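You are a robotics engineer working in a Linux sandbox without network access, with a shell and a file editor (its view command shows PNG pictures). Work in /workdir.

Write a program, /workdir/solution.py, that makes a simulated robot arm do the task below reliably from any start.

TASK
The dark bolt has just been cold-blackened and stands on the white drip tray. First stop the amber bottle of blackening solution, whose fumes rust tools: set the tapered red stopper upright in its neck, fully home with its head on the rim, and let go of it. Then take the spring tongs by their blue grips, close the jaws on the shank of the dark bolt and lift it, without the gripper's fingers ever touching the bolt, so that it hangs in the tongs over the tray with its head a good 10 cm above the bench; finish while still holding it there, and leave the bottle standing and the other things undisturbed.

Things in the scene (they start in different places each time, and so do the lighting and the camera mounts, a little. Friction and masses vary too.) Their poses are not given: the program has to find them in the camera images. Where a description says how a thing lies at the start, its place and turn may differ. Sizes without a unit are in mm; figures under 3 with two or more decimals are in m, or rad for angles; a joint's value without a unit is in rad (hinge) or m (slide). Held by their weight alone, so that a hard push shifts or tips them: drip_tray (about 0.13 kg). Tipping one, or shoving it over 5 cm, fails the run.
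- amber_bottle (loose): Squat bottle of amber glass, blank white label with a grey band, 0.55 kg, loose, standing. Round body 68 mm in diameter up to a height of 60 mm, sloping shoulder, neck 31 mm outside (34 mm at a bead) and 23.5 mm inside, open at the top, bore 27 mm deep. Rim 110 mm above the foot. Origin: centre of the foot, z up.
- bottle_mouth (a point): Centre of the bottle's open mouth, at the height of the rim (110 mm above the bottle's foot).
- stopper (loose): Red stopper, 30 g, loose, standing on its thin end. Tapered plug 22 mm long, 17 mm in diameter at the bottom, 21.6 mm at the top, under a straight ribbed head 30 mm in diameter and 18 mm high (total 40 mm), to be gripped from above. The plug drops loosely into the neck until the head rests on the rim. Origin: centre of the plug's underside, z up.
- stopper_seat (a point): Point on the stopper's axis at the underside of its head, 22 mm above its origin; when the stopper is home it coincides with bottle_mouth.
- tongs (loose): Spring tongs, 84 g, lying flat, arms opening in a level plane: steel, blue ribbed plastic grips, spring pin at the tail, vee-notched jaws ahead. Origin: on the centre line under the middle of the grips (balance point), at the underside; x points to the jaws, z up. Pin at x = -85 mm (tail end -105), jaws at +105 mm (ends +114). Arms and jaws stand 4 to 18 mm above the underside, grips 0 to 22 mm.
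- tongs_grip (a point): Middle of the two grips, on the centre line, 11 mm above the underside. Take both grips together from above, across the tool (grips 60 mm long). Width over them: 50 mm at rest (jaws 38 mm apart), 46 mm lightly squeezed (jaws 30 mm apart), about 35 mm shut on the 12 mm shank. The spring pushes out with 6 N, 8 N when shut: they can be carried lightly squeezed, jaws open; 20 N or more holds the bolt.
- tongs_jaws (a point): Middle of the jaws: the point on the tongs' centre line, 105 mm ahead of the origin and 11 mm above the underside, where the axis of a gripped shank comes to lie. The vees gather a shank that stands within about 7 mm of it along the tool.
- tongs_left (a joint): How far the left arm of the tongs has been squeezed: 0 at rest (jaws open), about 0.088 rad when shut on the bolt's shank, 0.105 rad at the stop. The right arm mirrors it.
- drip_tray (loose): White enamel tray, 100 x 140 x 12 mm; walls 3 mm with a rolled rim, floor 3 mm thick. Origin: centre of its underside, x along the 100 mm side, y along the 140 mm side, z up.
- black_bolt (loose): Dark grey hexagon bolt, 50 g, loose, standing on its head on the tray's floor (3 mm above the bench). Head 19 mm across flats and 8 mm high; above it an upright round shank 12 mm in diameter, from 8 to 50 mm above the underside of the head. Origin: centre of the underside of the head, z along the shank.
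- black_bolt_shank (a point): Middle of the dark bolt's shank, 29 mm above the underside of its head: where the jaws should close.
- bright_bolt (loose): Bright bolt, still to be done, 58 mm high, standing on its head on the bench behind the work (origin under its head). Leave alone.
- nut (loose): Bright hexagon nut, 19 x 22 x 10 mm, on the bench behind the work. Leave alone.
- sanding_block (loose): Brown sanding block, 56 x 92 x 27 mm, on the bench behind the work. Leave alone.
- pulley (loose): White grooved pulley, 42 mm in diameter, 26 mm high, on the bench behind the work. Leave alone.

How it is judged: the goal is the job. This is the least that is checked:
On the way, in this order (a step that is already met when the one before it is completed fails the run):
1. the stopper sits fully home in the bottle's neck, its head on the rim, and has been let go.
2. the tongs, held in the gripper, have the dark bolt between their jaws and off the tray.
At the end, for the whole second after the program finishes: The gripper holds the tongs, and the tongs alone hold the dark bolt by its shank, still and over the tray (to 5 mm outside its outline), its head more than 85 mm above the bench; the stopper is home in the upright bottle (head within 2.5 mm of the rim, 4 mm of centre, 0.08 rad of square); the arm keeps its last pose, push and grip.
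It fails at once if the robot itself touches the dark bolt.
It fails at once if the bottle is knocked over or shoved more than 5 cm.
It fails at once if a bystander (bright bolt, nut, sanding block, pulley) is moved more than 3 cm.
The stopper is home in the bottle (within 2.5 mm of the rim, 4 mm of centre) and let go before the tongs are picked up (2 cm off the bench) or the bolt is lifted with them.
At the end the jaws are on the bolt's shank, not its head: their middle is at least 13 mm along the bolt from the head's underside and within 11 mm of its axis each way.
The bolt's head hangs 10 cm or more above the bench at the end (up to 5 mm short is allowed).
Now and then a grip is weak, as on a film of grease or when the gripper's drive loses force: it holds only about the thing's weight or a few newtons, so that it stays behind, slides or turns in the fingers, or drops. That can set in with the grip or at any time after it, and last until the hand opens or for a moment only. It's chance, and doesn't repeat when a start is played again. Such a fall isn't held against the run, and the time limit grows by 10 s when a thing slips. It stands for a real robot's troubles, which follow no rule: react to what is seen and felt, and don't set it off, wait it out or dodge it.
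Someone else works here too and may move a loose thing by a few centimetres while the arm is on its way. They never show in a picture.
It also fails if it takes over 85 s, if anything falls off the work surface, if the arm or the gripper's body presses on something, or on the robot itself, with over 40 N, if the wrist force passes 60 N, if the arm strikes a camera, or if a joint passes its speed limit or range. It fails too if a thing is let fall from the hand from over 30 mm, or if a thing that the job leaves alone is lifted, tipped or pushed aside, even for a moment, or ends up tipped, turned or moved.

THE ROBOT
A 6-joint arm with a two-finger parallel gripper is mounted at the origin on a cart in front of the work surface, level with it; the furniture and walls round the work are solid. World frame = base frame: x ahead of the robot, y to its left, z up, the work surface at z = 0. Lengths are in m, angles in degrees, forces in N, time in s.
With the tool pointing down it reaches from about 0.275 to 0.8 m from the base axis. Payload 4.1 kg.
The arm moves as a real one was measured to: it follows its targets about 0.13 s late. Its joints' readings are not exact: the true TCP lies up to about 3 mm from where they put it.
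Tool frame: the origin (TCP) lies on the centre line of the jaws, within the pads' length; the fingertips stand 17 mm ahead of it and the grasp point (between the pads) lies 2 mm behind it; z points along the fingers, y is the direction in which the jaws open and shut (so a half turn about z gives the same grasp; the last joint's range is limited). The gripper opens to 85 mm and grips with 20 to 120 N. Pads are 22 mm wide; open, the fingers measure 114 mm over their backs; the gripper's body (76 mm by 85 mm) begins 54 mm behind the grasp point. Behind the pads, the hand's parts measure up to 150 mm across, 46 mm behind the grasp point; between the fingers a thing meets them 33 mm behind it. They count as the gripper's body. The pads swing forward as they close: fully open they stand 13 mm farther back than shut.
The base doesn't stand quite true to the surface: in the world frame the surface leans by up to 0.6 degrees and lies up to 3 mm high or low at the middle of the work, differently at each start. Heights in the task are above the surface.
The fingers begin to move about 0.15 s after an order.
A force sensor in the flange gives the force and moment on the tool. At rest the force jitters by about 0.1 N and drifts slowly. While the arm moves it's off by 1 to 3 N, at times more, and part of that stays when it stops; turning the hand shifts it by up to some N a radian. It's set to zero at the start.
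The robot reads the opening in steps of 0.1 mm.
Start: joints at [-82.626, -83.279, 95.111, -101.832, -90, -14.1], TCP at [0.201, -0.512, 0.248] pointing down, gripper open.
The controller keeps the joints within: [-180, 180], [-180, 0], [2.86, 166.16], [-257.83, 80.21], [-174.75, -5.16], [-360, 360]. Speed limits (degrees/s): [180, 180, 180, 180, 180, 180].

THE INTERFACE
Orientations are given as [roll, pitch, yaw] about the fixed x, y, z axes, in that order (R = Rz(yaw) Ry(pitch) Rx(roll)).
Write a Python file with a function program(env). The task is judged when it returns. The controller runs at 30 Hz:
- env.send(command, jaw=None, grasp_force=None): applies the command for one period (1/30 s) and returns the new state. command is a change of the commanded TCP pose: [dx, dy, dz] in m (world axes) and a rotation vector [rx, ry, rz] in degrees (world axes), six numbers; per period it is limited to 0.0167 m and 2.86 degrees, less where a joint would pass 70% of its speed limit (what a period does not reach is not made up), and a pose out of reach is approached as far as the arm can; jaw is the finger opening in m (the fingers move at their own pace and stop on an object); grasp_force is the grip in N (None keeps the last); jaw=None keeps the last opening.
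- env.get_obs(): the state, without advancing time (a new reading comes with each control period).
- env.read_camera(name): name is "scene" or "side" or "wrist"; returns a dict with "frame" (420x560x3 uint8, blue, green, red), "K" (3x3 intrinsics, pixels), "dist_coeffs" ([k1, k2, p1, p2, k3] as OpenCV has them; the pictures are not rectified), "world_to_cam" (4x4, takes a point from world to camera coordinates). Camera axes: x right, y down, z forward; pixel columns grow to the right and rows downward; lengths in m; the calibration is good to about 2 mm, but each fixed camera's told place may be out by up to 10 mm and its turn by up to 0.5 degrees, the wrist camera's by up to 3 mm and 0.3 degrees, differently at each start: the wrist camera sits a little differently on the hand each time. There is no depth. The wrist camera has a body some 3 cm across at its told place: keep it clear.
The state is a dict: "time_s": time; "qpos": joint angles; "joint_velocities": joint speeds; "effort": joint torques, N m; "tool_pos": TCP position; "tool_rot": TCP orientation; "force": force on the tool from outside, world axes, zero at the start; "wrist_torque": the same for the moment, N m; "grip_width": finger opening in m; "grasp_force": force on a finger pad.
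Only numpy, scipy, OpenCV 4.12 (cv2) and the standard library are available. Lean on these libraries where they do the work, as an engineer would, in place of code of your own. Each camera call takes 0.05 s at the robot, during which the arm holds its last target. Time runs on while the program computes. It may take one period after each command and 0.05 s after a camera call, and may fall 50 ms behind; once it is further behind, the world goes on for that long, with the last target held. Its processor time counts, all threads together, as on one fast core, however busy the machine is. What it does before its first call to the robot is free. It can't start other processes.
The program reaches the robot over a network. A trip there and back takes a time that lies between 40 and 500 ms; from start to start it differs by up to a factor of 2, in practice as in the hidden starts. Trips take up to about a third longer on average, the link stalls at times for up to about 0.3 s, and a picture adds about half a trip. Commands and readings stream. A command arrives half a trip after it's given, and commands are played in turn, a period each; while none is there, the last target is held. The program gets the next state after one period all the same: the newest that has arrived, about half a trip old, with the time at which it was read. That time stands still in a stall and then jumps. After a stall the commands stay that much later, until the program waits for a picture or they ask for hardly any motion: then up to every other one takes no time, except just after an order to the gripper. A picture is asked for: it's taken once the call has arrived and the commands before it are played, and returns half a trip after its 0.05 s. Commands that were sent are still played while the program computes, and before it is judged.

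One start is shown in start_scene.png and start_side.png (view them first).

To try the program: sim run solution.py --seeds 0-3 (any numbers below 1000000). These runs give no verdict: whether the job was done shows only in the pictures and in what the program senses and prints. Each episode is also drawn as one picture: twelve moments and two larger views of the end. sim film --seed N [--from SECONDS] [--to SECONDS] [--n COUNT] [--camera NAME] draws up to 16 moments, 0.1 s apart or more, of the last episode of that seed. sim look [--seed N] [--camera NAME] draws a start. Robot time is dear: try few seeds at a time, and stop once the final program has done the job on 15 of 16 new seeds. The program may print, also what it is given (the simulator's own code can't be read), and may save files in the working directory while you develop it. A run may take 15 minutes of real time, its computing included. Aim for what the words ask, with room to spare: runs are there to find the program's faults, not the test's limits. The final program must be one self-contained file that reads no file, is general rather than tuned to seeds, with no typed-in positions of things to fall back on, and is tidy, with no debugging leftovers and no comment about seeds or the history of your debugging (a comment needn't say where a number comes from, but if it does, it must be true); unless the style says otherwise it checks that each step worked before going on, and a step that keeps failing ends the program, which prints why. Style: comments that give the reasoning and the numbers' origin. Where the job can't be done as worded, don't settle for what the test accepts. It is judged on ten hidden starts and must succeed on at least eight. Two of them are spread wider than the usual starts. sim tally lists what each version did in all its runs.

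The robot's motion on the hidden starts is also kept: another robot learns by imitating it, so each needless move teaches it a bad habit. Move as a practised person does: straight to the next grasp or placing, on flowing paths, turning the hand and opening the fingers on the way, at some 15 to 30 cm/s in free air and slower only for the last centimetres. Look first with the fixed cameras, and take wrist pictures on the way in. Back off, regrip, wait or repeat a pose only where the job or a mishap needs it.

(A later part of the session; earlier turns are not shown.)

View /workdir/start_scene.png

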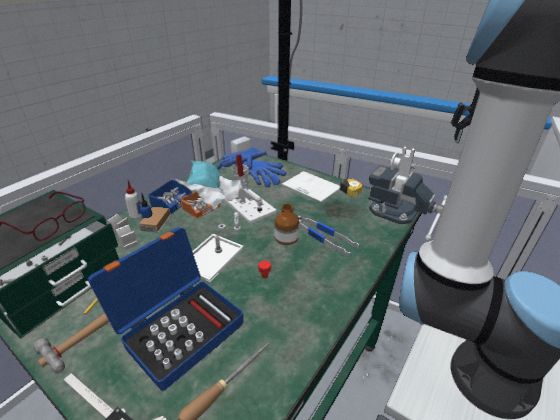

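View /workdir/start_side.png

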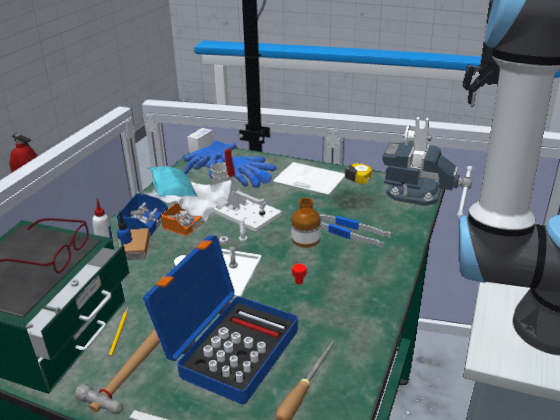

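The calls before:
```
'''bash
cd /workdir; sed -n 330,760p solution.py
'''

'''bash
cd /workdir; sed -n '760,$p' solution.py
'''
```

```text
    grey = view.on_white * view.amid_white
    template = [(1.0, grey * (0.4 + 0.6 * clear), inside * MM),
                (-1.0, (1 - view.white) * clear, beside * MM)]
    centres = near_colour(view, grey * clear, ring(4, 13, 4), 3 * MM, area)
    return best_match(view, template, centres, np.arange(0.0, 360.0, 10.0))


def spot_trays(view, area=(WORK_X, WORK_Y)):
    """The three best white 100 x 140 mm patches, as (tray, place of the bolt), best first.
    A sheet of paper and a fixture plate compete: the paper has no bolt, the plate is mottled."""
    cover = np.maximum(view.big_blue, view.amber)
    inside = lattice(np.linspace(-40, 40, 6), np.linspace(-60, 60, 8), [5]) * MM
    outside = np.vstack([lattice([-62, 62], np.linspace(-60, 60, 6), [8]),
                         lattice(np.linspace(-40, 40, 4), [-82, 82], [8])]) * MM
    template = [(1.0, np.maximum(view.white, 0.8 * cover), inside), (-1.0, view.white, outside)]
    centres = near_colour(view, view.white, ring(15, 5, 3), 10 * MM, area)
    found = []
    for _ in range(3):
        tray = best_match(view, template, centres, np.arange(0.0, 180.0, 15.0))
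        bolt = spot_bolt(view, vicinity(tray.xy, 50 * MM))
        partly_hidden = view.sample(cover, inside @ turn(tray.yaw).T + [*tray.xy, 0]).mean() > 0.15
        score = 0.85 * tray.score + 0.15 * max(bolt.score, 0.6 * partly_hidden)
        found.append((tray._replace(score=score), bolt.xy if bolt.score > 0.6 else tray.xy))
        centres = centres[np.linalg.norm(centres - tray.xy, axis=1) > 0.08]
    return sorted(found, key=lambda pair: -pair[0].score)


def spot_bolt_on_tray(view):
    tray, bolt_xy = spot_trays(view)[0]
    return tray._replace(xy=bolt_xy)


# ------------------------------------------------------------------------------ outline fits

Fit = namedtuple("Fit", "values support share")


def silhouette(view, shape, grow=0):
    image = np.zeros(view.r.shape, np.uint8)
    for part in shape:
        cv2.fillConvexPoly(image, cv2.convexHull(np.rint(view.project(part)).astype(np.int32)), 1)
    return cv2.dilate(image, np.ones((2 * grow + 1, 2 * grow + 1))) > 0


def outline(view, colour, contrast, near, covered=False):
    """Sub-pixel points on the edge of the patches of `colour` that reach into the mask `near`.
    `contrast` is higher on the thing than beside it.  Faint edges are left out, and so are
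    those made by the black fingers, by `covered` or by the picture's border."""
    mask = cv2.morphologyEx((colour > 0.5).astype(np.uint8), cv2.MORPH_OPEN, np.ones((2, 2)))
    _, labels = cv2.connectedComponents(mask)
    mask = np.isin(labels, np.unique(labels[near & (mask > 0)])).astype(np.uint8)
    contours, _ = cv2.findContours(mask, cv2.RETR_EXTERNAL, cv2.CHAIN_APPROX_NONE)
    contours = [contour[::2, 0] for contour in contours if len(contour) > 20]
    if not contours:
        return np.zeros((0, 2))
    points = np.vstack(contours)
    soft = cv2.GaussianBlur(mask.astype(np.float32), (0, 0), 1.5)
    slope = np.stack([cv2.Sobel(soft, -1, *order)[points[:, 1], points[:, 0]]
                      for order in ((1, 0), (0, 1))], 1)
    outward = -slope / (np.linalg.norm(slope, axis=1, keepdims=True) + 1e-9)
    fingers = cv2.blur(view.top, (3, 3)) < 0.4 * np.median(view.top[::4, ::4])
    foreign = np.pad((fingers | covered)[4:-4, 4:-4], 4, constant_values=True)
    steps = np.arange(-2.0, 3.01, 0.5)
    across = (points[:, None] + steps[:, None] * outward[:, None])[..., ::-1].transpose(2, 0, 1)
    own = ~map_coordinates(foreign, across[..., -1], order=0, mode="nearest")
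    # A pixel on the edge mixes the two sides in proportion, so the area under the profile
    # gives the edge's place.
    profile = map_coordinates(contrast, across, order=1, mode="nearest")
    drop = profile[:, 0] - profile[:, -1]
    filled = np.clip((profile - profile[:, -1:]) / np.maximum(drop, 1.0)[:, None], 0, 1)
    edge = points + (steps[0] + np.trapezoid(filled, steps, axis=1))[:, None] * outward
    return edge[own & (drop > 10)]


def edge_distance(view, shape, edge):
    """Signed distance in pixels from each edge point to the shape's outline."""
    distances = []
    for part in shape:
        pixels = view.project(part)
        hull = pixels[cv2.convexHull(pixels.astype(np.float32), returnPoints=False)[:, 0]]
        side = np.roll(hull, -1, 0) - hull
        normal = side[:, ::-1] * [1, -1] / (np.linalg.norm(side, axis=1, keepdims=True) + 1e-12)
        distances.append((edge @ normal.T - (hull * normal).sum(1)).max(1))
    return np.min(distances, 0)


def fit_outline(view, edge, shape_at, guess, spread):
    """Fit the parameters of `shape_at` to the edge points, starting from `guess`, which is
    trusted to within `spread`.  Returns them with the number and share of points they explain."""
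    guess, spread = np.asarray(guess, float), np.asarray(spread, float)
    if len(edge) < 12:
        return Fit(guess, 0, 0.0)

    def residuals(offset, tolerance):
        distance = edge_distance(view, shape_at(guess + offset * spread), edge)
        # Cauchy loss, on the edge points only: stray edges pull little.
        damped = np.sign(distance) * np.sqrt(np.log1p((distance / tolerance) ** 2))
        return np.r_[damped, offset]

    offset = np.zeros(len(guess))
    for tolerance in (6.0, 1.0):
        offset = least_squares(residuals, offset, args=(tolerance,), max_nfev=15, xtol=1e-3,
                               ftol=1e-4).x
    values = guess + offset * spread
    explained = np.abs(edge_distance(view, shape_at(values), edge)) < 1.5
    return Fit(values, int(explained.sum()), explained.mean())


# ------------------------------------------------------------------- measuring from the wrist

Thing = namedtuple("Thing", "position yaw pitch")
# Pitches of a fallen stopper.  Lying, it rests on its head's edge and on its thin end.
LYING, ON_HEAD = -73.5, 180.0
TOPPLED = 95.0      # pitch of a bolt that rests on a flat of its head and on its tip
SEEN = 0.6          # least score of a rough match; look-alikes stay below it


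def sound(fit, support, share):
    return fit.support >= support and fit.share >= share


def measure_stopper(view, xy, bench_z):
    """The stopper near `xy`: standing, on its head, or lying with the plug towards its yaw."""
    rough = spot_stopper(view, vicinity(xy, 0.09))
    if rough.score < 0.3:
        return None
    near = silhouette(view, placed(STOPPER, [*rough.xy, HEAD_Z]))
    edge = outline(view, view.red, view.redness, near)
    if len(edge) < 45:
        return None

    def shape_at(pitch):
        return lambda p: placed(STOPPER, p[:3], turn(p[3], pitch))

    def guess(height, yaw, pitch):
        """Lay the middle of the outline on the stopper's middle, 7 mm from its head's."""
        offset = turn(yaw, pitch) @ (7 * MM * UP)
        middle = view.on_plane(edge.mean(0)[None], bench_z + height - offset[2])[0]
        return np.r_[middle + offset, yaw]

    def attempt(height, pitch, yaws=(0.0,)):
        start = min((guess(height, yaw, pitch) for yaw in yaws),
                    key=lambda p: np.abs(edge_distance(view, shape_at(pitch)(p), edge)).mean())
        fit = fit_outline(view, edge, shape_at(pitch), start, [0.02, 0.02, 2 * MM, 45])
        plausible = abs(fit.values[2] - start[2]) < 10 * MM
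        return fit.share * plausible, Thing(fit.values[:3], fit.values[3], pitch)

    share, stopper = attempt(HEAD_Z, 0.0)
    if share < 0.85:
        share, stopper = max((share, stopper), attempt(HEAD_HALF, ON_HEAD),
                             attempt(17 * MM, LYING, range(0, 360, 20)), key=lambda pair: pair[0])
    return stopper if share > 0.65 else None


def measure_bottle(view, xy, bench_z):
    """The bottle's mouth, from the outline of the shoulder."""
    rough = spot_bottle(view, vicinity(xy, 0.09))
    if rough.score < 0.3:
        return None
    guess = [*rough.xy, bench_z]
    covered = cv2.dilate(view.red, np.ones((5, 5))) > 0.5
    edge = outline(view, view.brown, view.r - view.b, silhouette(view, placed(BOTTLE, guess)),
                   covered)
    fit = fit_outline(view, edge, lambda p: placed(BOTTLE, p), guess, [0.02, 0.02, 5 * MM])
    if not sound(fit, 80, 0.45) or abs(fit.values[2]) > 15 * MM:
        return None
    return Thing(fit.values + MOUTH_Z * UP, 0.0, 0.0)


def measure_tongs(view, xy, bench_z):
    """The middle of the grips.  They splay towards the jaws, which settles the heading."""
    rough = spot_tongs(view, vicinity(xy, 0.08))
    if rough.score < 0.3:
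        return None
    guess = [*rough.xy, bench_z + GRIP_Z]
    near = silhouette(view, placed(grips(), guess, turn(rough.yaw)), 4)
    edge = outline(view, view.whole_blue, view.b - view.g, near)

    def shape_at(p):
        return placed(grips(), p[:3], turn(*p[3:]))

    # First as lying flat, then as propped on something after a fall.
    for spread in ([0.01, 0.01, 5 * MM, 10, 1, 0.5], [0.01, 0.01, 10 * MM, 10, 6, 15]):
        fit = max((fit_outline(view, edge, shape_at, [*guess, yaw, 0.0, 0.0], spread)
                   for yaw in (rough.yaw, rough.yaw + 180)), key=lambda fit: fit.support)
        if fit.share > 0.85:
            break
    return Thing(fit.values[:3], *fit.values[3:5]) if sound(fit, 120, 0.65) else None


def measure_bolt(view, xy, bench_z, covered):
    """The underside of the bolt's head; if the bolt has toppled, its shank points to its yaw.
    Seen from nearly straight above, the tray's known floor fixes it better than its size does."""
    clear = (~covered).astype(np.float32)
    floor = bench_z + FLOOR_Z

    def shape_at(p):
        return placed(BOLT, p[:3], turn(*p[3:]))

    def attempt(guesses, give):
        shape = shape_at(guesses[0])
        reach = silhouette(view, shape, 10) & ~covered
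        edge = outline(view, view.on_white * reach, -view.low, silhouette(view, shape), ~reach)
        fit = max((fit_outline(view, edge, shape_at, guess, [0.01, 0.01, 0.5 * MM, 30, give])
                   for guess in guesses), key=lambda fit: fit.support)
        return fit, Thing(fit.values[:3], *fit.values[3:])

    rough = spot_bolt(view, vicinity(xy, 0.08), clear)
    fit, bolt = attempt([[*rough.xy, floor, yaw, 0.0] for yaw in (0.0, 30.0)], 0.01)
    if rough.score > 0.3 and sound(fit, 25, 0.8):
        return bolt._replace(pitch=0.0)
    # Its tip may have come to rest on the tray's rim, where the outline is lost.
    rough = spot_toppled_bolt(view, vicinity(xy, 0.09), clear)
    tip = rough.xy + 50 * MM * turn(rough.yaw)[:2, 0]
    fit, bolt = attempt([[*rough.xy, floor + 10 * MM, rough.yaw, TOPPLED],
                         [*tip, floor + 10 * MM, rough.yaw + 180, TOPPLED]], 2.0)
    return bolt if rough.score > 0.4 and sound(fit, 35, 0.5) else None


def in_world(shape, hand, position, *angles):
    """A held shape, placed by the hand's frame and by where it sits in that."""
    return placed(shape, hand[:3, 3] + hand[:3, :3] @ position, hand[:3, :3] @ turn(*angles))


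def measure_held(view, hand, width, shape, colour, contrast, expected):
    """Where a held thing sits in the hand's frame, as this camera sees it."""
    def shape_at(p):
        return in_world(shape, hand, p[:3], *p[3:])

    guess = np.r_[expected.position, 0.0, expected.pitch, 0.0]
    pad = lattice([-11, 11], [0, 8], [-16, 22]) * MM + [0, width / 2, 0]
    pads = silhouette(view, in_world([pad, pad * [1, -1, 1]], hand, np.zeros(3), 0.0), 8)
    edge = outline(view, colour, contrast, silhouette(view, shape_at(guess), 6), pads)
    # First as it was gripped, then as gripped askew, then as having swung between the pads.
    snug, askew, swung = ([2 * MM] * 3 + [1, 2, 0.1], [4 * MM] * 3 + [3, 3, 10],
                          [0.01, 2 * MM, 0.01, 1, 20, 1])
    fits = []
    for pitch, spread in ((0, snug), (0, askew), (0, swung), (25, swung), (50, swung), (-25, swung)):
        fits.append(fit_outline(view, edge, shape_at, guess + [0, 0, 0, 0, pitch, 0], spread))
        if fits[-1].share > 0.8:
            break
    fit = max(fits, key=lambda fit: fit.support)
    return Thing(fit.values[:3], *fit.values[3:5]) if sound(fit, 40, 0.5) else None


# --------------------------------------------------------------------------------- obstacles

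# Points on the underside of what moves, in the hand's frame: the fingers part open, the
# knuckles and body, the wrist camera, and the flange and wrist for when the hand is pitched.
HAND = np.vstack([lattice([-11, 11], [-45, 0, 45], [-17]),
                  lattice([-40, 0, 40], [-70, -35, 0, 35, 70], [46]),
                  ring(18, 108, 4) / MM + [79, -17, 0],
                  ring(45, 130, 4) / MM, ring(65, 220, 4) / MM]) * MM
HAND_WITH_STOPPER = np.vstack([HAND, ring(10, -43, 4)])
HAND_WITH_TONGS = np.vstack([HAND, arm_points(np.arange(-105, 115, 18), z=-18)])


class Obstacles:
    """Height map of the bench.  Whatever the scene camera does not show as bare bench, or as
    one of the job's own things, is taken to be tall."""

    CELL = 5 * MM
    TALL = 0.155            # the open lid of the socket case, from the fixed pictures
    BOTTLE = 0.13           # with the stopper in
    SMALL = 0.06            # bolts, stopper, block, pulley
    FLAT = 0.018            # tray and tongs
    MARGIN = 0.02

    def __init__(self, view, stopper, flat_things, bottle_xy, bolt_xy):
        self.bottle_xy, self.bolt_xy = bottle_xy, bolt_xy
        self.corner = np.array([0.0, -0.7])
        xs, ys = np.arange(0.0, 1.0, self.CELL), np.arange(-0.7, 0.7, self.CELL)
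        cells = lattice(xs, ys, [0.0]).reshape(len(xs), len(ys), 3)
        bottle = placed([turned_solid((36, 0), (36, 75), (19, 112))], [*bottle_xy, 0])
        heights = np.where(view.bench > 0.5, 0.0, self.TALL)
        # The bottle's picture could hide a small thing; the bottle itself is added where it is.
        for shape, height in ((stopper, 0.0), (flat_things, self.FLAT), (bottle, self.SMALL)):
            heights[silhouette(view, shape, 4)] = height
        heights = view.sample(heights.astype(np.float32), cells)
        heights[xs < WORK_X[0] + self.MARGIN] = 0.0     # air, in front of the bench
        heights = cv2.morphologyEx(heights, cv2.MORPH_OPEN, np.ones((2, 2)))
        heights = cv2.dilate(heights, cv2.getStructuringElement(cv2.MORPH_ELLIPSE, (9, 9)))
        self.heights = cv2.GaussianBlur(heights, (0, 0), 1.5)

    def overlap(self, pose, body, floor=0.0):
        """How far each point of `body` lies below the top of what is there."""
        points = pose[:3] + body @ turn(*pose[3:]).T
        heights = map_coordinates(self.heights, ((points[:, :2] - self.corner) / self.CELL).T,
                                  order=1)
        for xy, radius, height in ((self.bottle_xy, 34 * MM, self.BOTTLE),
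                                   (self.bolt_xy, 10 * MM, self.SMALL)):
            gap = np.linalg.norm(points[:, :2] - xy, axis=1) - radius
            heights = np.maximum(heights, height * ramp(gap, 2.5 * self.MARGIN, self.MARGIN))
        return np.maximum(heights, floor) - points[:, 2]

    def crowding(self, pose, body):
        return np.maximum(self.overlap(pose, body), 0.0).sum()

    def safe_height(self, pose, body):
        return pose[2] + self.overlap(pose, body, self.SMALL).max() + self.MARGIN

    def route(self, start, goal, body):
        """The lowest arch from `start` to `goal` that carries `body` over everything."""
        if np.linalg.norm((goal - start) * METRIC * [1, 1, 0, 1, 1]) < 5 * MM:
            return [goal]
        shares = np.linspace(0.0, 1.0, 25)
        poses = start + shares[:, None] * (goal - start)
        # Bend the line outwards where it passes close to the base.
        radius = np.linalg.norm(poses[:, :2], axis=1)
        poses[:, :2] *= np.maximum(min(0.35, radius[0], radius[-1]) / radius, 1.0)[:, None]
        needed = np.maximum([self.safe_height(pose, body) for pose in poses], poses[:, 2])
        profile = np.vstack([np.c_[shares, needed], [[0.0, -1.0], [1.0, -1.0]]])
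        corners = np.sort([i for i in ConvexHull(profile).vertices if i < len(shares)])
        poses[:, 2] = np.interp(shares, shares[corners], needed[corners])
        return [*poses, goal]


# ------------------------------------------------------------------------------------ the arm

RATE = 30.0
FREE, NEAR = 0.28, 0.07     # m/s in free air, and over the last centimetres
# Weights that make a path's length of a pose change: turning at 78 degrees/s, just under the
# controller's limit, counts like moving at FREE.
METRIC = np.array([1.0, 1.0, 1.0, FREE / 78, FREE / 78])
YAW_RANGE = 290.0           # keeps the last joint within its 360 degrees, wherever the base points


class Arm:
    """Streams smooth paths and keeps track of the commanded pose."""

    def __init__(self, env):
        self.env = env
        self.state = env.get_obs()
        self.pose = np.r_[self.state["tool_pos"], self.state["tool_rot"][2], 0.0]
        self.hand_in_camera = None

    def step(self, pose, jaw=None, grasp_force=None):
        twist = Rotation.from_matrix(turn(*pose[3:]) @ turn(*self.pose[3:]).T)
        command = np.r_[pose[:3] - self.pose[:3], twist.as_rotvec(degrees=True)]
        self.state = self.env.send(command, jaw=jaw, grasp_force=grasp_force)
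        self.pose = np.array(pose, float)

    def hold(self, seconds, jaw=None):
        for _ in range(round(seconds * RATE)):
            self.step(self.pose, jaw)

    def move(self, *legs, jaw=None, stop=None):
        """Follow legs of (poses, speed) as one motion.  Returns False if `stop()` cut it short."""
        poses, times = [self.pose], [0.0]
        for targets, speed in legs:
            for target in np.atleast_2d(targets):
                times.append(times[-1] + np.linalg.norm((target - poses[-1]) * METRIC) / speed)
                poses.append(target)
        # Filtering the path with a 0.4 s window rounds its corners and eases it in and out.
        window = np.hanning(14)[1:-1]
        ticks = np.arange(1 - len(window), np.ceil(times[-1] * RATE) + len(window)) / RATE
        path = np.column_stack([np.convolve(np.interp(ticks, times, axis), window / window.sum(),
                                            "valid") for axis in np.transpose(poses)])
        for pose in path[1:]:
            velocity = pose - self.pose
            self.step(pose, jaw)
            if stop and stop():
                self.brake(velocity)
                return False
        return True

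    def brake(self, velocity):
        count = int(np.linalg.norm(velocity * METRIC) * RATE / 0.07)
        for share in np.linspace(1.0, 0.0, count + 2)[1:-1]:
            self.step(self.pose + share * velocity)

    def close(self, width, grasp_force, seconds=0.0):
        """Close the fingers over `seconds`, and wait until the readings show them at rest."""
        before = self.width
        for jaw in np.linspace(before, width, round(seconds * RATE) + 2)[1:]:
            self.step(self.pose, jaw, grasp_force)
        last_width, since = before, self.time
        for _ in range(round(1.5 * RATE)):
            self.step(self.pose)
            if abs(self.width - last_width) > 0.25 * MM:
                last_width, since = self.width, self.time
            elif self.width < before - 2 * MM and self.time - since > 0.1:
                break

    def release(self, width):
        # Commands play in turn, so the 0.15 s the fingers take to start can be waited blind.
        self.hold(0.3, jaw=width)

    def pressed(self, limit):
        """A stop condition: the upward force has risen by `limit` from what it is now."""
        rest = self.state["force"][2]
        return lambda: self.state["force"][2] - rest > limit

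    def catch_up(self, stop):
        """Wait until the readings show the arm at its target.  Returns False if `stop()` fires."""
        for _ in range(round(RATE)):
            if stop():
                return False
            if np.linalg.norm(self.state["tool_pos"] - self.pose[:3]) < 0.3 * MM:
                break
            self.step(self.pose)
        return True

    def ease_off(self):
        """Take back what was commanded beyond a contact, as the readings came in late."""
        for pose in np.linspace(self.pose, np.r_[self.state["tool_pos"], self.pose[3:]], 4)[1:]:
            self.step(pose)

    def look(self, camera="wrist"):
        view = View(self.env.read_camera(camera))
        self.state = self.env.get_obs()
        return view

    def hand_at(self, view):
        """The hand's frame when a wrist picture was taken: the arm trails its commands."""
        return view.cam_to_world @ self.hand_in_camera

    def learn_camera_mount(self):
        hand = np.eye(4)
        hand[:3, :3], hand[:3, 3] = turn(*self.pose[3:]), self.pose[:3]
        self.hand_in_camera = self.env.read_camera("wrist")["world_to_cam"] @ hand

    def nearest_yaw(self, yaw):
        yaw = self.pose[3] + wrap(yaw - self.pose[3])
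        return yaw - 360.0 * np.sign(yaw) * (abs(yaw) > YAW_RANGE)

    @property
    def width(self):
        return self.state["grip_width"]

    @property
```

```text
    @property
    def grasp_force(self):
        return self.state["grasp_force"]

    @property
    def time(self):
        return self.state["time_s"]


def raised(pose, height):
    return pose + [0.0, 0.0, height, 0.0, 0.0]


def hand_pose(target, in_hand, yaw, pitch=0.0):
    """The pose that brings the point `in_hand` of the hand's frame to `target`."""
    return np.r_[target - turn(yaw, pitch) @ in_hand, yaw, pitch]


# ------------------------------------------------------------------------------------ the job

TRIES = 5
DEADLINE = 78.0             # s; no new attempt is begun this close to the time limit
BUMP = 10.0                 # N; well above the sensor's 1 to 3 N error in motion
TOUCH = 2.5                 # N; the arm gives about 1 mm for 10 N

# The fingertips stand 16 mm below the TCP at a 30 mm opening.  With the head's middle 12 mm
# below it they stay 5 mm above the head's underside, and so clear of the bottle's rim.
STOPPER_IN_HAND = np.array([0.0, 0.0, -12 * MM])
STOPPER_OPEN = 58 * MM
SLANT = 40.0                # at this pitch the pads' corners clear the bench by 6 mm
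ROOMY = 0.1                 # awkwardness of less than one point of the hand in a tall obstacle
# At the tongs' width the tips stand about 15 mm below the TCP: this leaves 5 mm to the bench.
TONGS_IN_HAND = np.array([0.0, 0.0, -9 * MM])
TONGS_OPEN, TONGS_CARRY = 70 * MM, 45.5 * MM
# Shut on the shank with 50 N the opening reads 33.7 mm; with empty jaws it reads 29.3 mm.
CLAMP_FORCE = 50.0
FIRM = 20.0                 # N; the least that holds the bolt
ON_SHANK = (31.6 * MM, 35.5 * MM)
ON_EDGES = 40 * MM          # widest opening with the shank between the vees' edges
HANG_HEIGHT = 0.135         # 10 cm is asked, and the shank can slide 2 cm within the jaws


def squeeze_at(width):
    """How far each arm of the tongs is swung in at a finger opening, read from wrist pictures."""
    return np.interp(width, [30.5 * MM, 33.7 * MM, 45.6 * MM, 51 * MM], [6.0, 5.05, 1.8, 0.0])


def jaws_of(tongs):
    return tongs.position + turn(tongs.yaw, tongs.pitch)[:, 0] * JAWS_X


def has_shifted(tongs):
    """A sound grip measures within 4 degrees and 4 mm of how it was planned."""
    return abs(tongs.pitch) > 7.0 or np.linalg.norm(tongs.position - TONGS_IN_HAND) > 8 * MM


class Job:
    def __init__(self, env):
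        self.arm = Arm(env)
        self.bench_z = 0.0      # as the wrist camera sees it; known once the stopper is measured
        self.middle_y = 0.0     # where that camera sees the middle between the pads
        self.tongs_rest = self.bolt_rest = None     # where they lay and stood before any mishap
        self.survey()

    def attempts(self, step):
        for _ in range(TRIES):
            if self.arm.time > DEADLINE:
                raise Failure(f"out of time while trying to {step}")
            yield
        raise Failure(f"could not {step} in {TRIES} tries")

    def report(self, text):
        print(f"{self.arm.time:5.1f} s  {text}")

    # ---- finding things and getting there

    def survey(self):
        """Rough places of everything from the fixed cameras."""
        views = [self.arm.look("scene"), self.arm.look("side")]
        self.arm.learn_camera_mount()

        def better(matches):
            # The scene camera is the nearer one, so its error of turn costs less.
            return int(matches[1].score > matches[0].score + 0.1)

        found = []
        for spot in (spot_stopper, spot_bottle, spot_tongs):
            matches = [spot(view) for view in views]
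            found.append(matches[better(matches)])
        trays = [spot_trays(view) for view in views]
        tray, self.bolt_xy = trays[better([pairs[0][0] for pairs in trays])][0]
        self.bolt_seen = not np.array_equal(self.bolt_xy, tray.xy)
        stopper, bottle, tongs = found
        flat = (placed([lattice([-105, 114], [-28, 28], [0, 22]) * MM], [*tongs.xy, 0],
                       turn(tongs.yaw))
                + placed([lattice([-55, 55], [-75, 75], [0, 12]) * MM], [*tray.xy, 0],
                         turn(tray.yaw))
                + placed(BOLT, [*self.bolt_xy, FLOOR_Z]))
        self.obstacles = Obstacles(views[0], placed(STOPPER, [*stopper.xy, HEAD_Z]), flat,
                                   bottle.xy, self.bolt_xy)
        # What neither camera shows is looked for from above, before anything is in the hand.
        self.stopper, self.bottle, self.tongs = (
            match if match.score > SEEN else self.search(spot, name)
            for match, spot, name in zip(found, (spot_stopper, spot_bottle, spot_tongs),
                                         ("stopper", "bottle", "tongs")))
        self.obstacles.bottle_xy = self.bottle.xy

    def search(self, spot, name, body=HAND, not_at=None):
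        """Look for a thing from where the hand is, then with the fixed cameras, then from high
        above the bench.  `not_at` is a place where a closer look has already drawn a blank."""
        def views():
            for camera in ("wrist", "scene", "side"):
                yield self.arm.look(camera)
            # From 0.33 m up one picture covers about 0.4 x 0.5 m.
            spots = [self.arm.pose[:2]] + [[0.5, y] for y in (-0.2, 0.0, 0.2)]
            for xy in spots:
                self.travel(np.r_[xy, 0.33, self.arm.pose[3], 0.0], body)
                yield self.arm.look()

        self.report(f"looking for the {name}")
        for view in views():
            match = spot(view)
            if match.score > SEEN and (not_at is None or np.linalg.norm(match.xy - not_at) > 0.015):
                return match
        raise Failure(f"the {name} cannot be found")

    def travel(self, goal, body, jaw=None, stop=None):
        """Leave straight upwards, then arch over to `goal`."""
        start = self.arm.pose.copy()
        if np.linalg.norm((goal - start) * METRIC) < 3 * MM:
            return True
        start[2] += np.clip(self.obstacles.safe_height(start, body) - start[2], 0.0, 0.04)
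        return self.arm.move(([start, *self.obstacles.route(start, goal, body)], FREE),
                             jaw=jaw, stop=stop)

    def viewpoint(self, pose, height, body):
        """`height` above `pose`, or more if something is in the way there."""
        pose = raised(pose, height)
        return raised(pose, max(self.obstacles.overlap(pose, body).max() + 0.01, 0.0))

    def descend(self, goal, last, body, speed=NEAR):
        """Line up `last` above `goal` and come straight down.  Returns False after a bump."""
        arm = self.arm
        if np.abs(goal - arm.pose)[3:].max() > 12.0:
            self.travel(raised(goal, 0.07), body)
        above = raised(goal, last)
        # A large correction is made before most of the descent, not during it.
        if np.linalg.norm((goal - arm.pose)[:2]) > 0.06:
            above[2] = max(above[2], arm.pose[2] - 0.01)
        if arm.move(([above, raised(goal, last)], 0.2), (goal, speed), stop=arm.pressed(BUMP)):
            return True
        self.report("bumped into something on the way down")
        arm.ease_off()
        return False

    def awkwardness(self, pose, body):
        """How crowded the hand is at `pose`, and how far the wrist (25 cm up the tool's axis)
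        is outside its comfortable reach."""
        radius = np.linalg.norm((pose[:3] + turn(*pose[3:]) @ (0.25 * UP))[:2])
        return self.obstacles.crowding(pose, body) + 20 * max(0.32 - radius, radius - 0.76, 0.0)

    def best_yaw(self, wanted, poses_at, body):
        """A yaw near `wanted` that leaves room at each of `poses_at(yaw)`.  One point of the
        body in a tall obstacle counts about as much as a third of a turn."""
        def cost(yaw):
            poses = np.atleast_2d(poses_at(yaw))
            return (sum(self.awkwardness(pose, body) for pose in poses) + abs(yaw - wanted) / 900
                    + 0.2 * np.linalg.norm(poses[0, :2] - self.arm.pose[:2]))

        yaws = wanted + np.arange(-180.0, 180.0, 10.0)
        return min(yaws[np.abs(yaws) < YAW_RANGE], key=cost)

    def yaw_on_the_way(self, *places):
        """Share the turn towards the tongs' heading among the moves that lead to them."""
        lengths = np.linalg.norm(np.diff([self.arm.pose[:2], *places, self.tongs.xy], axis=0), axis=1)
        yaw = self.arm.pose[3]
        return yaw + (self.arm.nearest_yaw(self.tongs.yaw) - yaw) * lengths[0] / lengths.sum()

    # ---- the stopper

    def stop_bottle(self):
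        for _ in self.attempts("seat the stopper"):
            held = self.take_stopper()
            if held and self.seat_stopper(held):
                self.report("the stopper is home")
                return

    def find_stopper(self):
        for _ in self.attempts("get a good view of the stopper"):
            def grasp(yaw):
                return hand_pose([*self.stopper.xy, self.bench_z + HEAD_Z], STOPPER_IN_HAND, yaw)

            yaw = self.best_yaw(self.yaw_on_the_way(self.stopper.xy, self.bottle.xy), grasp, HAND)
            self.travel(self.viewpoint(grasp(yaw), 0.06, HAND), HAND, jaw=STOPPER_OPEN)
            stopper = measure_stopper(self.arm.look(), self.stopper.xy, self.bench_z)
            if not stopper:
                self.stopper = self.search(spot_stopper, "stopper", not_at=self.stopper.xy)
                continue
            rolled = np.linalg.norm(stopper.position[:2] - self.stopper.xy)
            self.stopper = self.stopper._replace(xy=stopper.position[:2])
            # On its side it may still be rolling, so two pictures must agree.
            if stopper.pitch != LYING or rolled < 3 * MM:
                return stopper

    def take_stopper(self):
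        """Returns how the stopper sits in the hand, or None if the grasp came to nothing."""
        stopper = self.find_stopper()
        if stopper.pitch == 0.0:
            self.bench_z = stopper.position[2] - HEAD_Z
            return self.grip_stopper(stopper, self.arm.pose[3], 0.0)

        # A fallen stopper is gripped with the hand pitched one way and let go with it pitched
        # the other.  That turn stands it up, or lays it down if it is on its head.
        def aslant(yaw):
            return hand_pose(stopper.position, STOPPER_IN_HAND, yaw, -SLANT)

        if stopper.pitch == ON_HEAD:
            self.report("the stopper stands on its head")
            held = self.grip_stopper(stopper, self.best_yaw(self.arm.pose[3], aslant, HAND), -SLANT)
        elif self.awkwardness(aslant(stopper.yaw), HAND) < ROOMY:
            self.report("the stopper lies on its side")
            return self.grip_stopper(stopper, self.arm.nearest_yaw(stopper.yaw), -SLANT)
        else:
            self.report("the stopper lies where the hand cannot lean")
            held = self.grip_stopper(stopper, self.arm.nearest_yaw(stopper.yaw), 0.0)
        if held:
            self.lay_stopper_down(held)
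        return None

    def lay_stopper_down(self, held):
        """Lay the stopper on its side, where and how it can be taken again aslant."""
        arm = self.arm
        pitch = min(wrap(LYING - held.pitch), 50.0)

        def poses(x, y, yaw):
            head = [x, y, self.bench_z + 20 * MM]
            return [hand_pose(head, held.position, yaw, lean) for lean in (pitch, -SLANT)]

        def cost(place):
            return (sum(self.awkwardness(pose, HAND) for pose in poses(*place))
                    + 0.05 * np.linalg.norm((poses(*place)[0] - arm.pose) * METRIC))

        places = lattice(np.arange(0.36, 0.62, 0.05), np.arange(-0.25, 0.21, 0.05),
                         [arm.nearest_yaw(yaw) for yaw in range(0, 360, 45)])
        place = min(places, key=cost)
        pose = poses(*place)[0]
        if self.travel(raised(pose, 0.06), HAND_WITH_STOPPER, stop=self.stopper_lost):
            self.descend(pose, 0.03, HAND_WITH_STOPPER)
        arm.release(STOPPER_OPEN)
        self.stopper = self.stopper._replace(xy=place[:2])

    def grip_stopper(self, stopper, yaw, pitch):
        arm = self.arm
        grasp = hand_pose(stopper.position, STOPPER_IN_HAND, yaw, pitch)
        if not self.descend(grasp, 0.028, HAND):
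            return None
        arm.close(20 * MM, 20.0)
        if not 26 * MM < arm.width < 33 * MM:
            self.report("the fingers did not close on the stopper's head")
            arm.release(STOPPER_OPEN)
            return None
        return Thing(STOPPER_IN_HAND, 0.0, stopper.pitch - pitch)

    def stopper_lost(self):
        return self.arm.width < 24 * MM

    def seat_stopper(self, held):
        """Carry the stopper to the bottle, set it in and let go.  True if it is then home."""
        arm = self.arm
        for _ in self.attempts("find the bottle's neck"):
            def home_at(yaw):
                seat = np.r_[self.bottle.xy, self.bench_z + MOUTH_Z + HEAD_HALF]
                # The plug has 3 mm of play on entering and finds its own way at a small tilt.
                return hand_pose(seat, held.position, yaw, -held.pitch * (abs(held.pitch) > 4.0))

            yaw = self.best_yaw(self.yaw_on_the_way(self.bottle.xy), home_at, HAND)
            # From 65 mm up the stopper does not yet hide the bottle.  A pitched hand must also
            # stand off, to have the bottle's shoulder in the picture.
            above = raised(home_at(yaw), 0.065)
            above[:2] += 0.06 * np.sin(np.radians(above[4])) * turn(yaw)[:2, 0]
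            if not self.travel(above, HAND_WITH_STOPPER, stop=self.stopper_lost):
                break
            view = arm.look()
            if self.stopper_lost():
                break
            held = measure_held(view, arm.hand_at(view), arm.width, STOPPER, view.red,
                                view.redness, held) or held
            self.middle_y = held.position[1]
            mouth = measure_bottle(view, self.bottle.xy, self.bench_z)
            if not mouth:
                self.bottle = self.search(spot_bottle, "bottle", HAND_WITH_STOPPER, self.bottle.xy)
                self.obstacles.bottle_xy = self.bottle.xy
                continue
            self.bottle = self.bottle._replace(xy=mouth.position[:2])
            self.obstacles.bottle_xy = self.bottle.xy
            home = home_at(yaw)
            home[2] += mouth.position[2] - self.bench_z - MOUTH_Z
            if self.lower_into_neck(home, mouth) or self.stopper_lost():
                arm.release(50 * MM)
                level = np.r_[mouth.position[:2], home[2] + 0.06, yaw, 0.0]
                arm.move(([raised(arm.pose, 0.03), level], 0.2))
                if self.stopper_is_home(mouth):
                    return True
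                break
            self.report("the stopper did not go in")
        self.report("the stopper has slipped")
        arm.release(STOPPER_OPEN)
        self.stopper = self.search(spot_stopper, "stopper")
        return False

    def lower_into_neck(self, home, mouth):
        """True once the stopper is known to be down in the neck, so that it may be let go."""
        arm = self.arm
        touched, bumped = arm.pressed(TOUCH), arm.pressed(BUMP)
        # The force is read up to half a second late, too late to stop on.  So go no further
        # than the seat was seen, and only if nothing is felt there a little more.
        free = arm.move((raised(home, 0.035), 0.15), (raised(home, 2 * MM), 0.05),
                        (raised(home, -0.4 * MM), 0.02),
                        stop=lambda: bumped() or self.stopper_lost()) and arm.catch_up(touched)
        free = free and arm.move((raised(home, -1.7 * MM), 0.02)) and arm.catch_up(touched)
        if self.stopper_lost():
            return False
        if free:
            # In a weak grip the stopper slides without a force to feel.  It is in the neck if
            # the bottle is still where it was.
            now = measure_bottle(arm.look(), mouth.position[:2], self.bench_z)
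            return bool(now) and np.linalg.norm((now.position - mouth.position)[:2]) < 5 * MM
        height = arm.state["tool_pos"][2] - home[2]
        arm.ease_off()
        return height < 6 * MM

    def stopper_is_home(self, mouth):
        view = self.arm.look()
        mouth = measure_bottle(view, mouth.position[:2], self.bench_z) or mouth
        seat = mouth.position + HEAD_HALF * UP
        edge = outline(view, view.red, view.redness, silhouette(view, placed(STOPPER, seat)))
        fit = fit_outline(view, edge, lambda p: placed(STOPPER, p), seat, [3 * MM] * 3)
        error = fit.values - seat
        self.obstacles.bottle_xy = seat[:2]
        # The picture gives heights to about 2 mm; a plug that is that far in drops home.
        return sound(fit, 40, 0.6) and np.linalg.norm(error[:2]) < 4 * MM and error[2] < 6 * MM

    # ---- the tongs and the bolt

    def lift_bolt(self):
        for _ in self.attempts("lift the bolt with the tongs"):
            held = self.take_tongs()
            if held and self.use_tongs(held):
                self.report("the bolt hangs in the tongs over the tray")
                return

    def take_tongs(self):
        """Returns how the tongs sit in the hand, or None if the grasp came to nothing."""
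        arm = self.arm
        for _ in self.attempts("get a good view of the tongs"):
            grasp = hand_pose([*self.tongs.xy, self.bench_z + GRIP_Z], TONGS_IN_HAND,
                              arm.nearest_yaw(self.tongs.yaw))
            self.travel(self.viewpoint(grasp, 0.075, HAND), HAND, jaw=TONGS_OPEN)
            tongs = measure_tongs(arm.look(), self.tongs.xy, self.bench_z)
            if tongs:
                break
            self.tongs = self.search(spot_tongs, "tongs", not_at=self.tongs.xy)
        self.tongs = self.tongs._replace(xy=tongs.position[:2], yaw=tongs.yaw)
        # Tongs that have fallen may lie aslant on the tray's rim.
        pitch = tongs.pitch if abs(tongs.pitch) > 3.0 else 0.0
        aside = self.room_for_knuckle(tongs)
        grasp = hand_pose(tongs.position, TONGS_IN_HAND + [0.0, self.middle_y + aside, 0.0],
                          arm.nearest_yaw(tongs.yaw), pitch)
        grasp[2] = max(grasp[2], self.bench_z + GRIP_Z - TONGS_IN_HAND[2] - 4 * MM)
        # Next to the tray a fingertip may land on its rim, with the pads still beside the grips.
        if not self.descend(grasp, 0.035, HAND, NEAR / 2 if aside else NEAR):
            if arm.pose[2] > grasp[2] + 10 * MM:
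                return None
            arm.move((raised(arm.pose, 4 * MM), NEAR))
        arm.close(TONGS_CARRY, 20.0)
        if self.tongs_loose():
            self.report("the fingers have not squeezed the tongs")
            arm.release(TONGS_OPEN)
            return None
        self.tongs_rest = self.tongs_rest or tongs
        return Thing(TONGS_IN_HAND, 0.0, 0.0)

    def room_for_knuckle(self, tongs):
        """How far off the hand's middle to take the tongs if the bottle stands beside them.
        A knuckle stands 33 mm outside its pad, at the height of the bottle's shoulder; the near
        pad can give up all but 2.5 mm of its gap to the grip, which is 26 mm from the middle."""
        along, across = (self.obstacles.bottle_xy - tongs.position[:2]) @ turn(tongs.yaw)[:2, :2]
        gap = np.hypot(max(abs(along) - 15 * MM, 0.0), abs(across) - TONGS_OPEN / 2 - 33 * MM)
        return np.sign(across) * np.clip(40 * MM - gap, 0.0, TONGS_OPEN / 2 - 28.5 * MM)

    def tongs_lost(self):
        """Their spring pushes on the pads with 6 N, or holds them apart, while they are there."""
        return self.arm.grasp_force < 1.5 and self.arm.width < TONGS_CARRY + 1 * MM

    def tongs_loose(self):
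        return self.tongs_lost() or self.arm.width > TONGS_CARRY + 2 * MM

    def look_at_tongs(self, expected):
        """A wrist picture, and how the tongs sit in the hand (as expected, if that won't fit)."""
        arm = self.arm
        view = arm.look()
        held = measure_held(view, arm.hand_at(view), arm.width, grips(squeeze_at(arm.width)),
                            view.whole_blue, view.b - view.g, expected)
        return view, held or expected

    def use_tongs(self, held):
        """Carry the tongs to the bolt, clamp it and lift it.  False if they must be taken anew."""
        arm = self.arm
        for _ in self.attempts("close the jaws on the bolt"):
            def poses_at(yaw):
                # The camera cannot see as far ahead as the jaws, so they first pass over the
                # bolt, which then shows between the arms; further and higher if its place is
                # in doubt.
                beyond, height = (0.04, 0.065) if self.bolt_seen else (0.09, 0.13)
                shank = np.r_[self.bolt_xy, self.bench_z + FLOOR_Z + SHANK_Z]
                return (raised(hand_pose(shank, jaws_of(held) - [beyond, -0.008, 0], yaw), height),
                        hand_pose(shank, jaws_of(held), yaw))

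            yaw = self.best_yaw(arm.pose[3], poses_at, HAND_WITH_TONGS)
            arrived = self.travel(self.viewpoint(poses_at(yaw)[0], 0.0, HAND_WITH_TONGS),
                                  HAND_WITH_TONGS, stop=self.tongs_loose)
            view, held = self.look_at_tongs(held)
            if self.tongs_loose() or has_shifted(held):
                return self.let_go_of_tongs(held)
            bolt = arrived and self.find_bolt(view, held)
            if not bolt:
                continue
            clamp = self.clamp_pose(bolt, held)
            if not self.descend(clamp, 0.04, HAND_WITH_TONGS):
                continue
            # Shut over half a second: the jaws move twice as fast as the fingers.
            arm.close(28 * MM, CLAMP_FORCE, 0.5)
            if self.raise_bolt(bolt, held):
                return True
            weak = arm.grasp_force < FIRM
            self.report("the grip is weak" if weak else "the bolt is not in the jaws")
            arm.release(TONGS_CARRY)
            if weak:
                return self.let_go_of_tongs(self.look_at_tongs(held)[1])
            self.bolt_seen = False

    def find_bolt(self, view, held):
        """The bolt in the picture; or None, with a better idea of where to look next."""
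        arms = in_world(steel_arms(squeeze_at(self.arm.width)), self.arm.hand_at(view), *held)
        bolt = measure_bolt(view, self.bolt_xy, self.bench_z, silhouette(view, arms, 5))
        if bolt:
            self.bolt_xy = bolt.position[:2]
            self.bolt_rest = bolt if bolt.pitch == 0.0 else self.bolt_rest or bolt
        elif not self.bolt_seen:
            self.bolt_xy = self.search(spot_bolt_on_tray, "bolt", HAND_WITH_TONGS, self.bolt_xy).xy
        self.obstacles.bolt_xy = self.bolt_xy
        self.bolt_seen = bool(bolt)
        # A bolt cut by the picture's upper edge is not measured well enough.
        return bolt if bolt and view.project(bolt.position)[1] > 12 else None

    def clamp_pose(self, bolt, held):
        """The hand's pose with the open jaws round the middle of the shank."""
        shank = bolt.position + turn(bolt.yaw, bolt.pitch) @ (SHANK_Z * UP)
        if bolt.pitch == 0.0:
            def upright(yaw):
                return hand_pose(shank, jaws_of(held), yaw)

            yaw = self.arm.pose[3]
            if self.awkwardness(upright(yaw), HAND_WITH_TONGS) > 3 * ROOMY:
                yaw = self.best_yaw(yaw, upright, HAND_WITH_TONGS)
            return upright(yaw)

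        # A toppled bolt is pinched lengthwise from its tip's side, between the edges of the
        # vees.  At this dip the arms clear the tray's rim and the jaws reach down to its floor.
        def lengthwise(yaw):
            return hand_pose(shank + 2 * MM * UP, jaws_of(held), yaw, 18.0)

        self.report("the bolt has toppled")
        along = self.arm.nearest_yaw(bolt.yaw + 180.0)
        return min((lengthwise(along + skew) for skew in (0.0, -12.0, 12.0)),
                   key=lambda pose: max(self.awkwardness(pose, HAND), ROOMY))

    def raise_bolt(self, bolt, held):
        """Lift until the head is seen to be high enough and steady.  False, with the jaws empty
        or the bolt set back on the tray, if the hold fails."""
        arm = self.arm
        clamp = arm.pose.copy()
        widest = ON_SHANK[1] if bolt.pitch == 0.0 else ON_EDGES

        def in_jaws():
            return ON_SHANK[0] < arm.width < widest

        def unsound():
            return not in_jaws() or arm.grasp_force < FIRM

        def head_at(pose, tongs):
            rotation = turn(*pose[3:])
            jaws = pose[:3] + rotation @ jaws_of(tongs)
            return jaws - SHANK_Z * rotation @ turn(0.0, tongs.pitch - held.pitch) @ UP

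        if unsound():
            return False
        goal = np.r_[self.bolt_rest.position[:2], self.bench_z + HANG_HEIGHT]
        sits = held
        for _ in self.attempts("hold the bolt steady"):
            shift = np.r_[goal - head_at(arm.pose, sits), 0.0, 0.0]
            arm.move((raised(arm.pose, 0.1 * shift[2]), NEAR), (arm.pose + shift, 0.18), stop=unsound)
            before, sits = sits, self.look_at_tongs(sits)[1]
            if unsound():
                if in_jaws():
                    self.descend(clamp, 0.01, HAND_WITH_TONGS)
                return False
            error = head_at(arm.pose, sits) - goal
            if abs(sits.pitch - before.pitch) < 4.0 and np.abs(error).max() < 12 * MM:
                return True

    def let_go_of_tongs(self, held):
        """A grip that has slipped is not trusted with the bolt.  If the tongs are still in the
        hand, lay them down where they came from; otherwise see where they fell."""
        arm, rest = self.arm, self.tongs_rest
        self.report("the tongs have slipped")
        for _ in self.attempts("lay the tongs down"):
            if self.tongs_lost():
                arm.release(TONGS_OPEN)
                self.tongs = self.search(spot_tongs, "tongs")
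                return False
            pose = hand_pose(rest.position + 5 * MM * UP, held.position, arm.nearest_yaw(rest.yaw),
                             np.clip(-held.pitch, -45.0, 45.0) * has_shifted(held))
            if self.travel(raised(pose, 0.06), HAND_WITH_TONGS, stop=self.tongs_lost):
                self.descend(pose, 0.03, HAND_WITH_TONGS)
                arm.release(TONGS_OPEN)
                self.tongs = self.tongs._replace(xy=rest.position[:2], yaw=rest.yaw)
                return False
            held = self.look_at_tongs(held)[1]


def program(env):
    try:
        job = Job(env)
        job.stop_bottle()
        job.lift_bolt()
    except Failure as reason:
        print("Stopped:", reason)
```

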